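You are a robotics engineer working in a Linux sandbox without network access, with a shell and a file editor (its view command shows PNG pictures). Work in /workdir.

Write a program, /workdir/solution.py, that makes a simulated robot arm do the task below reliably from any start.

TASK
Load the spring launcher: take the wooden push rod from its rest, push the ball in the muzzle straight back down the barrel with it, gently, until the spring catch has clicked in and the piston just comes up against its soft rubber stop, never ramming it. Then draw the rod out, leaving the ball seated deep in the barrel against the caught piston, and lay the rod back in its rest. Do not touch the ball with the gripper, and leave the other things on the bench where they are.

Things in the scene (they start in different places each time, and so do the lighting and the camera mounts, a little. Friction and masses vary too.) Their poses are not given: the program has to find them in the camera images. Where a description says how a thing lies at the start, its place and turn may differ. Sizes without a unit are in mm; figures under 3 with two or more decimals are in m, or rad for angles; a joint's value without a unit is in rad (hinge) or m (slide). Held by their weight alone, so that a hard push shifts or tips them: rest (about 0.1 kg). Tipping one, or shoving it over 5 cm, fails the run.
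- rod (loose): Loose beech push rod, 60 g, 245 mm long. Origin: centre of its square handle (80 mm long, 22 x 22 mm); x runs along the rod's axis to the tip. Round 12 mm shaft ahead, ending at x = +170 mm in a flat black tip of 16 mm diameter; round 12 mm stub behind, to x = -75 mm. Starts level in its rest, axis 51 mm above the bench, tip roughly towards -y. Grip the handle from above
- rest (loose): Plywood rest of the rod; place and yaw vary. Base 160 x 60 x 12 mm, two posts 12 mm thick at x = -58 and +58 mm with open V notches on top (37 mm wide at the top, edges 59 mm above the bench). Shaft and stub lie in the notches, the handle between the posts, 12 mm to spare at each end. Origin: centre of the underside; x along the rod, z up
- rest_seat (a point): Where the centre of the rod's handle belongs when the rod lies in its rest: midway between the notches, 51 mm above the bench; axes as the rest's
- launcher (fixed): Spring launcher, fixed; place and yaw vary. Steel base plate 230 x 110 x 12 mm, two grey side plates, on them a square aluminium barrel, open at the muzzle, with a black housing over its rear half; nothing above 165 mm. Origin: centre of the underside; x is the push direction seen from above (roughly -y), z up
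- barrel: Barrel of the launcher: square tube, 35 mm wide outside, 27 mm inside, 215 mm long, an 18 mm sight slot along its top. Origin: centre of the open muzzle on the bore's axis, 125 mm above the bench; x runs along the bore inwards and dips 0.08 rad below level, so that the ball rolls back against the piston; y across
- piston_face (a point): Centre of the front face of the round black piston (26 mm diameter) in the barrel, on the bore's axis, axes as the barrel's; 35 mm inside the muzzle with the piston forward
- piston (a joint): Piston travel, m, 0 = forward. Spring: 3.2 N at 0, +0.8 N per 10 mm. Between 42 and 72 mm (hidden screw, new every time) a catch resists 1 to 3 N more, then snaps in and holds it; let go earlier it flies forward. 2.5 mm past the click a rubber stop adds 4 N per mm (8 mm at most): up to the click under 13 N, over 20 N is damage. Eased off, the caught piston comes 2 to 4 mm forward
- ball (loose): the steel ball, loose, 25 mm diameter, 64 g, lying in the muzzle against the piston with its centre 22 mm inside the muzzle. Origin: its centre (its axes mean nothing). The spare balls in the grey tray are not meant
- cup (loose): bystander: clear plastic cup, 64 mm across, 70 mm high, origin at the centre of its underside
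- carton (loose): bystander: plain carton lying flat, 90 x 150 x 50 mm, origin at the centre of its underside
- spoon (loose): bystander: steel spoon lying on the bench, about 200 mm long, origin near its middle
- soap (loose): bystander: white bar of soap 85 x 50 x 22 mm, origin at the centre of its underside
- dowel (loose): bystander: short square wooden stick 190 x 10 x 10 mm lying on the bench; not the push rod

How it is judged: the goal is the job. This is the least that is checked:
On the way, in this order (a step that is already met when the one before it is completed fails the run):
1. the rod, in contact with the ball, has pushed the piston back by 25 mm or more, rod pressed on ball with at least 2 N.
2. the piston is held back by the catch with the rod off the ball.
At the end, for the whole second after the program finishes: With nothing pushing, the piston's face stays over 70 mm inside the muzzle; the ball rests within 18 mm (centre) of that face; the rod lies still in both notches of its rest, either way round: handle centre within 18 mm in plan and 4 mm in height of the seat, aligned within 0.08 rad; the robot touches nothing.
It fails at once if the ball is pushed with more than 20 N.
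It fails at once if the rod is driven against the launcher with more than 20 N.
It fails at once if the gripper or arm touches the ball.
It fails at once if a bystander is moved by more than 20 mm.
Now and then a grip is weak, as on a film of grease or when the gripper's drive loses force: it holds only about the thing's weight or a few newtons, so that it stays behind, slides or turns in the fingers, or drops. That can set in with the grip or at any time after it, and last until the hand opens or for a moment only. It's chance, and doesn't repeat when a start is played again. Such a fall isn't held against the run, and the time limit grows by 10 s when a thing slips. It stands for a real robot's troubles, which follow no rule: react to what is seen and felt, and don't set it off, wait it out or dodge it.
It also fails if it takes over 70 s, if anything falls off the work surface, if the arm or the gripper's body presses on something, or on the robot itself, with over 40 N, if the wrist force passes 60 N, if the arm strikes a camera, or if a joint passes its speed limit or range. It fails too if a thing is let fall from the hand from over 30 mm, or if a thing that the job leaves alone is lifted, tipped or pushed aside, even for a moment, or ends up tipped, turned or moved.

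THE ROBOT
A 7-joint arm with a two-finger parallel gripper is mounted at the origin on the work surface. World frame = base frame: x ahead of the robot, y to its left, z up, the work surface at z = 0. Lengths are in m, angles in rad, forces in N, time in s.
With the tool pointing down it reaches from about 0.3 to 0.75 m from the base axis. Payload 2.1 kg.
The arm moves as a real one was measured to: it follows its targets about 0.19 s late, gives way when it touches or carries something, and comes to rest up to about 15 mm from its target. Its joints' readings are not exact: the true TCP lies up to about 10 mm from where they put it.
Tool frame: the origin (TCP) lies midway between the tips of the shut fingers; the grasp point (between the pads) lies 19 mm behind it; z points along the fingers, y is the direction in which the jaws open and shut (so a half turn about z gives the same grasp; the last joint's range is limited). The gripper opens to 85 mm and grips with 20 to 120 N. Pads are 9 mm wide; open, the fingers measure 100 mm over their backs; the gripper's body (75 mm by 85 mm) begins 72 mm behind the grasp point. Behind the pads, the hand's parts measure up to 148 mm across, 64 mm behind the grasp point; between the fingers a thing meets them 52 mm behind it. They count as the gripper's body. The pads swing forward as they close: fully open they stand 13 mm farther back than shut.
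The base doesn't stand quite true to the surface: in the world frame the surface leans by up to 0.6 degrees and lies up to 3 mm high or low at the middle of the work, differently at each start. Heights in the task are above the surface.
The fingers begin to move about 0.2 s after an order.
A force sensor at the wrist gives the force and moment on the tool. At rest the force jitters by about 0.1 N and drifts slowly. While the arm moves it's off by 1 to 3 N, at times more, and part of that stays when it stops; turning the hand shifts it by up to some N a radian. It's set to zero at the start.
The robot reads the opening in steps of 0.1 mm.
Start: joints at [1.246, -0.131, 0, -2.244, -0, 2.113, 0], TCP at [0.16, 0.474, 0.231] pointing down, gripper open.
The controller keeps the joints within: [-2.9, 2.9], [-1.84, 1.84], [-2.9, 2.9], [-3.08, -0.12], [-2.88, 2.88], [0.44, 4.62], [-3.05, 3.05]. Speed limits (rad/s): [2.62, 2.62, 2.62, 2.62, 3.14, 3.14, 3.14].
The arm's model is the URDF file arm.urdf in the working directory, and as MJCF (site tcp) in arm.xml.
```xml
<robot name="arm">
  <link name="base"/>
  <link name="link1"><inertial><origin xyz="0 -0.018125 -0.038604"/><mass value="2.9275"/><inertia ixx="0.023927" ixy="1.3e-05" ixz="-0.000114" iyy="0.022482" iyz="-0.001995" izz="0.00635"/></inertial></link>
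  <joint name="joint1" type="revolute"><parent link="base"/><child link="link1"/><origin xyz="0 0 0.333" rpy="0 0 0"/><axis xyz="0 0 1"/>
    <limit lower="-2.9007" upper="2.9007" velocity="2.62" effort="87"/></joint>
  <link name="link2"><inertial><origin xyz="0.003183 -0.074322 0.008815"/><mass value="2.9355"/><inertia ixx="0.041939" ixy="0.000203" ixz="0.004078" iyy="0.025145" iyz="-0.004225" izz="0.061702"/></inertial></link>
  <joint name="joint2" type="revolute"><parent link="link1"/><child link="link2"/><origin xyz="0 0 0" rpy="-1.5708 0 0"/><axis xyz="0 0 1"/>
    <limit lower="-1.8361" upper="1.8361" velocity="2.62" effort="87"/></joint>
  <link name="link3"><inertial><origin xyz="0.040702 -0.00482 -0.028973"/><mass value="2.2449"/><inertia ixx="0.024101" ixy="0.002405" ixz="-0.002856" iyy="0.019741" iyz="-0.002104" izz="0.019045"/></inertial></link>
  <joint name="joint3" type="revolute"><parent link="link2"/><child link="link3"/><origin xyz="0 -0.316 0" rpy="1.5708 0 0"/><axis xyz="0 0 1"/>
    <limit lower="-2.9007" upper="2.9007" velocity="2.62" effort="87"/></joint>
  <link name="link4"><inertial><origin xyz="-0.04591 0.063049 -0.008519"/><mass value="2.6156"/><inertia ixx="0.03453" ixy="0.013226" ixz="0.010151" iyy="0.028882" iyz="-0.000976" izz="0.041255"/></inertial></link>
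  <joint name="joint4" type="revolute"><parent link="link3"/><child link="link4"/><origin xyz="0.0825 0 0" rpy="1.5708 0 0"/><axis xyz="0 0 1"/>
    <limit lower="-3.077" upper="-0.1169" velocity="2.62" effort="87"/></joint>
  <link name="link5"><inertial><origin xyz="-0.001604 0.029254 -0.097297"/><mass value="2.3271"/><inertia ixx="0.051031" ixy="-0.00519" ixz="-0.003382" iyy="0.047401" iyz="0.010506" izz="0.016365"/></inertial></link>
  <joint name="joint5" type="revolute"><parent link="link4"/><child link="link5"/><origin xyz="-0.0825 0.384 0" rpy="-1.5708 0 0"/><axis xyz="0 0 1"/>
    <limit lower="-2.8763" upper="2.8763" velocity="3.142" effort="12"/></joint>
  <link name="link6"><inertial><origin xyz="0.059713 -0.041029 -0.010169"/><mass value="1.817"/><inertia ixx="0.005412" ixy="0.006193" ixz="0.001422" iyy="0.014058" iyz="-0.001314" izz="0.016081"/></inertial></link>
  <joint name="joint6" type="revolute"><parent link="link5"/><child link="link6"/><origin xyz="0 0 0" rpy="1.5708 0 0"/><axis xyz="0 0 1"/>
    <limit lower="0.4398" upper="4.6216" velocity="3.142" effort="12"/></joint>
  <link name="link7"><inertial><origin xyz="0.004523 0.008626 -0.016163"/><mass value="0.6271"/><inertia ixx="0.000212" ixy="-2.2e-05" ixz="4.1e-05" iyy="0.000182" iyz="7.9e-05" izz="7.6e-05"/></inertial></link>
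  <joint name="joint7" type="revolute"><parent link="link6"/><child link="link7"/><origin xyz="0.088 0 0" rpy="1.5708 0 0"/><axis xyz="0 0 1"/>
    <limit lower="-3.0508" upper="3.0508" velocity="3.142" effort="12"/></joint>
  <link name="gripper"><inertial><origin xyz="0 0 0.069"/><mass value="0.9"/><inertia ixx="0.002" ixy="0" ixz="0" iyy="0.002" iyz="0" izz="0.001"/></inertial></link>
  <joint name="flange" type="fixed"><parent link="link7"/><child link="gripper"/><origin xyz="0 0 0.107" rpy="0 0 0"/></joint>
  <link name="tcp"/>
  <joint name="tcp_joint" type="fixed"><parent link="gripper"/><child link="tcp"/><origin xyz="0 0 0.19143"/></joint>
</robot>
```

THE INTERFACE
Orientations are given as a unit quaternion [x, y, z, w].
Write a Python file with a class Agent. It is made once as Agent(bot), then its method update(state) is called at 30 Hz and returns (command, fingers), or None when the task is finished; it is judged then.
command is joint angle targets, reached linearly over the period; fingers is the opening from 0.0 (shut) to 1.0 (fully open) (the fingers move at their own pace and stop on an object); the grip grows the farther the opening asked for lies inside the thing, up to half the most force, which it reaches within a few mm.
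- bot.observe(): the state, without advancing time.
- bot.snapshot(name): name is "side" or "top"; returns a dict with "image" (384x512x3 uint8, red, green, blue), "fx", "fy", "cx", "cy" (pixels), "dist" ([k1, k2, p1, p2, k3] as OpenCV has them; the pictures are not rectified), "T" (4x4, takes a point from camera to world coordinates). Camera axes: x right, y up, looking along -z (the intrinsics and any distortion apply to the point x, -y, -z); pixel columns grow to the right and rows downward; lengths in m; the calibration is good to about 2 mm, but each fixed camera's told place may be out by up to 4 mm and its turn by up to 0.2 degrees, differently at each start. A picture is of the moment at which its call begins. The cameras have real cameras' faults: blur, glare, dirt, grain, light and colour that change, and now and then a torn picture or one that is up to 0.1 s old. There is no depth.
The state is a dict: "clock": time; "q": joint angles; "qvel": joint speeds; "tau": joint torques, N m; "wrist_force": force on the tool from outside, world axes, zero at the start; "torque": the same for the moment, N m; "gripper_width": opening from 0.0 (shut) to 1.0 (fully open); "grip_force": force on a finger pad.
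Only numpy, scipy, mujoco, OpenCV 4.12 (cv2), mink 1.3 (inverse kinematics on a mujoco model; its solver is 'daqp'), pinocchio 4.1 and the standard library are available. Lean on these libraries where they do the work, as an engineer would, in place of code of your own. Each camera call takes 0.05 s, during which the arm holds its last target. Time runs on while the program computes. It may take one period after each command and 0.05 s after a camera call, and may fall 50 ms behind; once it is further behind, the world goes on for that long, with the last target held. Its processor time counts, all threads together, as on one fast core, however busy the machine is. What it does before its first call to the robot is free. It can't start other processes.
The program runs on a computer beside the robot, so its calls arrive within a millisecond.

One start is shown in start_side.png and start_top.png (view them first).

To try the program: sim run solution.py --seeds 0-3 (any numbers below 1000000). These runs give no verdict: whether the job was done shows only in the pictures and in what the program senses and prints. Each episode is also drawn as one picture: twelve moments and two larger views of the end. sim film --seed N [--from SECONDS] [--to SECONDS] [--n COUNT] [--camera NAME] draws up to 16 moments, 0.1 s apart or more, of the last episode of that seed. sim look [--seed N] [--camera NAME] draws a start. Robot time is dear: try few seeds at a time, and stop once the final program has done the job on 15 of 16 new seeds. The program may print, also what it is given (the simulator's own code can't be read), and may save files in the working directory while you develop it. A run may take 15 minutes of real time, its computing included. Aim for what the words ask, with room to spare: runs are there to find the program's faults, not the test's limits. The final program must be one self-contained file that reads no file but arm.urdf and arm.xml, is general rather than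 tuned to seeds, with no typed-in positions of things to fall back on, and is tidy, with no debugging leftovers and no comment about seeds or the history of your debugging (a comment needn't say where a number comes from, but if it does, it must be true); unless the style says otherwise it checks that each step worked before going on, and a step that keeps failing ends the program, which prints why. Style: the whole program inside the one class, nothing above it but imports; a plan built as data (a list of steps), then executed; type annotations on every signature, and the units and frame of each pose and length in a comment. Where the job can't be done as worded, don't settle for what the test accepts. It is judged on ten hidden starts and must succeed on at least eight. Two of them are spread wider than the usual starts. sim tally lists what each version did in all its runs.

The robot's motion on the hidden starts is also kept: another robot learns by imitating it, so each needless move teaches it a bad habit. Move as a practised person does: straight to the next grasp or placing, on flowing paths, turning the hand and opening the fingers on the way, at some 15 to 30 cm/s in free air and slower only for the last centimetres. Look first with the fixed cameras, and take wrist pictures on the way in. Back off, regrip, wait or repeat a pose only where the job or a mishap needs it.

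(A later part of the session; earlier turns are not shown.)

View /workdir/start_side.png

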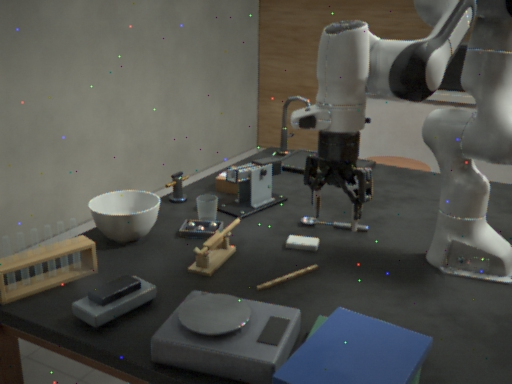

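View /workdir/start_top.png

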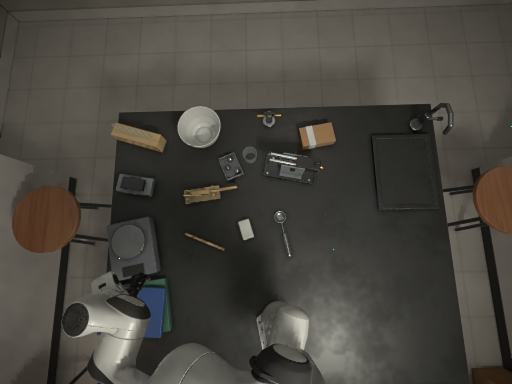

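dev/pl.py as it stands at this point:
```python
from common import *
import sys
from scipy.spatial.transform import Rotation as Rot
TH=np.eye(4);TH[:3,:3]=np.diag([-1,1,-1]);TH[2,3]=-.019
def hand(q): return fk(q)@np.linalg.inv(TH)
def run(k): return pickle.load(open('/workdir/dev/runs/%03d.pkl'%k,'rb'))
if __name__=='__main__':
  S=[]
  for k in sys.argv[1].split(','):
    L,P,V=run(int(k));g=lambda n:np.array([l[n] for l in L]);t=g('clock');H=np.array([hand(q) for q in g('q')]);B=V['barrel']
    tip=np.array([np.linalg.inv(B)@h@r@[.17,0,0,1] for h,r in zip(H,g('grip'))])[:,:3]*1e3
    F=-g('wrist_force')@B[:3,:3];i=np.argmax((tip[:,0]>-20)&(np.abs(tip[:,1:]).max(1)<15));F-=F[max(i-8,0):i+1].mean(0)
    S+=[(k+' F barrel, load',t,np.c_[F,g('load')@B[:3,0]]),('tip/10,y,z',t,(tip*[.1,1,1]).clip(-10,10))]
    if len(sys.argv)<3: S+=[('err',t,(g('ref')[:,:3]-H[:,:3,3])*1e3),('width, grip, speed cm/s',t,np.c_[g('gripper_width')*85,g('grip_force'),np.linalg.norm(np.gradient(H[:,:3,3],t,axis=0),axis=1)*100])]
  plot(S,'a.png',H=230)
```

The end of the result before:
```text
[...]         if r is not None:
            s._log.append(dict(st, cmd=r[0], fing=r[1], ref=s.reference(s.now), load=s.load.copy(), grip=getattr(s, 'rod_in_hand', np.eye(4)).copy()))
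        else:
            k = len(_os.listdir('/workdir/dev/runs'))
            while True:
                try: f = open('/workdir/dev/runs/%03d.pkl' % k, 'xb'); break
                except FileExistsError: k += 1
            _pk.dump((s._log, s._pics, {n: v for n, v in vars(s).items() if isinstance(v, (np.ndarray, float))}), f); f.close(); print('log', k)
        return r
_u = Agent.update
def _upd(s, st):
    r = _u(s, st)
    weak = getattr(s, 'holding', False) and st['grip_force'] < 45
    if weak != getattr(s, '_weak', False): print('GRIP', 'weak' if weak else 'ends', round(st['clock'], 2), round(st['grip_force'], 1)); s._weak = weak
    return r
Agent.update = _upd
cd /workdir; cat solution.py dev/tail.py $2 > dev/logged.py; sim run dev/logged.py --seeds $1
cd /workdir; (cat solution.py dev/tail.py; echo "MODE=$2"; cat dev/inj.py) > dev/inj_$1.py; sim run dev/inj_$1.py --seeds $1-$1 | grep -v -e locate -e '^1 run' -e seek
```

```bash
cd /workdir && cp solution.py dev/before_e12.py && sed -n 709,723p solution.py && cat dev/off.py dev/t4.py dev/t5.py dev/inj.py && cd dev && python - <<'E'
import pickle,numpy as np
for k in (19,20,*range(22,37)):
    log,pics,v=pickle.load(open('runs/%03d.pkl'%k,'rb'))
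    L=v['launcher'];o=[]
    for n in('top','side'):
        T=[p for p in pics if p[0]==n][0][2]['T'];o.append((np.linalg.inv(L)@T[:,3])[:3].round(2))
    print(k,L[:2,3].round(2),np.arctan2(L[1,0],L[0,0]).round(2),*o,T[:3,3].round(2))
E
```

```text
    def calibrate_hand(self, top: View) -> None:
        """Finds the dark cap on the wrist in the top picture and steers out the joints' error in plan."""
        brightness = np.log(cv2.GaussianBlur(top.image.mean(2), (0, 0), 0.5) + 10)
        shifts = np.mgrid[-14:15, -14:15, 0:1].reshape(3, -1).T / 1000  # m, world
        turn = np.arange(40) * np.pi / 20
        spokes = np.c_[np.cos(turn), -0.21 * np.cos(turn), np.sin(turn)]
        outside, inside = (  # circles just outside and inside the cap's rim; m, frame of link 6
            self.sample(brightness, self.project(top, self.placed([0.091, 0.069, 0.0025] + radius * spokes, top.wrist)
                                                 + shifts[:, None])) for radius in (0.0347, 0.0317))
        contrast = np.tanh(2 * (outside - inside)).mean(1)
        print('cap', shifts[contrast.argmax()], contrast.max())
        if contrast.max() > 0.2:
            shift = np.r_[shifts[contrast.argmax()], 0, 0, 0]
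            self.hand_shift, self.goal = self.hand_shift + shift[:3], self.goal + shift
            self.glide(-shift, 0.5)
# offline replay of logged pictures through the program's own vision
from pl import *
import os,importlib,time
os.chdir('/workdir');sys.path.insert(0,'/workdir');import solution
from v4 import outline
np.set_printoptions(precision=4,suppress=True,linewidth=200)
class Bot:
    def __init__(s,P): s.P=list(P)
    def observe(s): return s.P[0][1]
    def snapshot(s,n):
        p=s.P.pop(0);assert p[0]==n,(n,p[0]);return p[2]
def agent(P):
    a=solution.Agent(Bot(P));a.now=0;a.goal=np.zeros(6);a.state=P[0][1];return a
exec(open('t3.py').read().split('W0=')[0])
for k,a,top,side,_,T in C:
    L,P,V=run(k);sd=[i for i in range(len(P)) if P[i][0]=='side'];n0=2 if 5<=k<=12 else 1
    bg=[P[i][2]['image'].astype(np.float32) for i in sd[:n0]];j=sd[n0]
    if k==18: bg=[load(15)['side'][0]['image'].astype(np.float32)];j=sd[0]
    a.backdrops=[bg[0],bg[-1]];a.launcher=V['launcher'];out=[]
    for dp in (0,.015,.04,.07,.15,.5):
        a.bot.P=P[j-2:];a.rod_in_hand=np.linalg.inv(top.hand)@T@a.pose([.003,.002,0,0,-dp,0]);o=io.StringIO();t=time.process_time()
        with contextlib.redirect_stdout(o): a.finish(a.measure_grip())
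        t=time.process_time()-t;sc=[float(x) for x in o.getvalue().split('scores')[1].split()[:2]]
        e=(np.linalg.inv(T)@top.hand@a.rod_in_hand@a.TIP-a.TIP)*1e3;out.append('%.2f+%.2f (%4.1f %4.1f %5.1f)'%(sc[0],sc[1]-sc[0],*e[:3]))
        if dp==0:t0=t
    print(k,' | '.join(out),round(t0,2))
from off import *
import io,contextlib
for k in range(3,22):
    L,P,V=run(k)
    if 'rest' not in V: continue
    a=agent(P);top=a.look('top',3);out='%d slide %.1f'%(k,1e3*a.rod_slide(top,V['rest']@a.seat_in_rest))
    for j in range(4,len(P)-1):
        if P[j][0]=='top' and P[j+1][0]=='side' and P[j][1]['gripper_width']>.5 and P[j][1]['clock']>6:
            a=agent([P[j-1] if P[j-1][0]=='top' and j>5 and k>12 else P[j],P[j],P[j+1],P[j+1]]);a.hand_shift=V['hand_shift'];a.side_shift=V['side_shift'];a.rest=V['rest'];o=io.StringIO()
            with contextlib.redirect_stdout(o): r=a.rod_in_seat()
            out+='\n   t=%.1f %s %s'%(P[j][1]['clock'],r is not None,o.getvalue().split('seat')[1].strip())
    print(out)

_L = Agent
class Agent(_L):
    step_name = ''; t_step = 0; t_inj = None; over = False
    def watch_grip(s, task):
        s.step_name = task.__name__; s.t_step = s.now
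        return (yield from super().watch_grip(task))
    def update(s, st):
        step, delay, dur, width = MODE
        act = s.t_inj is not None and not s.over
        if act: real = st['grip_force']; st = dict(st, grip_force=58. if st['gripper_width'] < .3 else 0.)
        r = super().update(st)
        if r is None: return r
        if s.t_inj is None and s.step_name == step and s.now - s.t_step >= delay:
            s.t_inj = s.now; print('INJECT', round(s.now, 2)); act = True; real = 0
            if width is None: s.barrel[2, 3] += .009; s.over = True; return r
        if act:
            if s.now - s.t_inj > dur or r[1] > .5: s.over = True; print('inject ends', round(s.now, 2), 'grip', real, st['gripper_width'] * 85)
            else: r = r[0], width / 85
        return r
19 [ 0.51 -0.12] -1.65 [-0.16 -0.19  1.25] [-1.47 -0.83  0.66] [-0.19  1.41  0.66]
20 [ 0.46 -0.24] -1.64 [-0.3  -0.13  1.23] [-1.6  -0.8   0.67] [-0.22  1.41  0.67]
22 [ 0.47 -0.26] -1.8 [-0.31 -0.18  1.23] [-1.5  -1.05  0.68] [-0.21  1.44  0.68]
23 [ 0.53 -0.19] -1.69 [-0.26 -0.21  1.25] [-1.51 -0.93  0.65] [-0.23  1.41  0.65]
24 [ 0.5  -0.17] -1.8 [-0.17 -0.22  1.25] [-1.39 -1.08  0.69] [-0.23  1.43  0.69]
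25 [ 0.63 -0.23] -1.39 [-0.33 -0.22  1.24] [-1.77 -0.52  0.68] [-0.22  1.41  0.68]
26 [ 0.52 -0.08] -1.79 [-0.11 -0.22  1.26] [-1.3  -1.06  0.68] [-0.23  1.42  0.68]
27 [ 0.56 -0.16] -1.49 [-0.24 -0.21  1.22] [-1.64 -0.64  0.67] [-0.21  1.42  0.67]
28 [ 0.61 -0.11] -1.57 [-0.19 -0.27  1.23] [-1.53 -0.81  0.67] [-0.2   1.42  0.67]
29 [ 0.44 -0.25] -1.78 [-0.28 -0.17  1.25] [-1.5  -0.97  0.69] [-0.2   1.42  0.69]
30 [ 0.64 -0.15] -1.45 [-0.27 -0.26  1.25] [-1.68 -0.67  0.68] [-0.22  1.44  0.68]
31 [ 0.55 -0.13] -1.67 [-0.18 -0.25  1.25] [-1.45 -0.94  0.66] [-0.24  1.41  0.66]
32 [ 0.68 -0.04] -1.74 [-0.05 -0.34  1.22] [-1.28 -1.13  0.65] [-0.21  1.42  0.65]
33 [ 0.68 -0.04] -1.74 [-0.05 -0.34  1.22] [-1.28 -1.13  0.65] [-0.21  1.42  0.65]
34 [ 0.64 -0.1 ] -1.59 [-0.17 -0.32  1.24] [-1.5  -0.89  0.69] [-0.23  1.41  0.69]
35 [ 0.66 -0.08] -1.4 [-0.19 -0.31  1.22] [-1.64 -0.58  0.65] [-0.2   1.44  0.65]
36 [ 0.69 -0.03] -1.83 [ 0.01 -0.36  1.25] [-1.16 -1.27  0.68] [-0.24  1.42  0.68]
```

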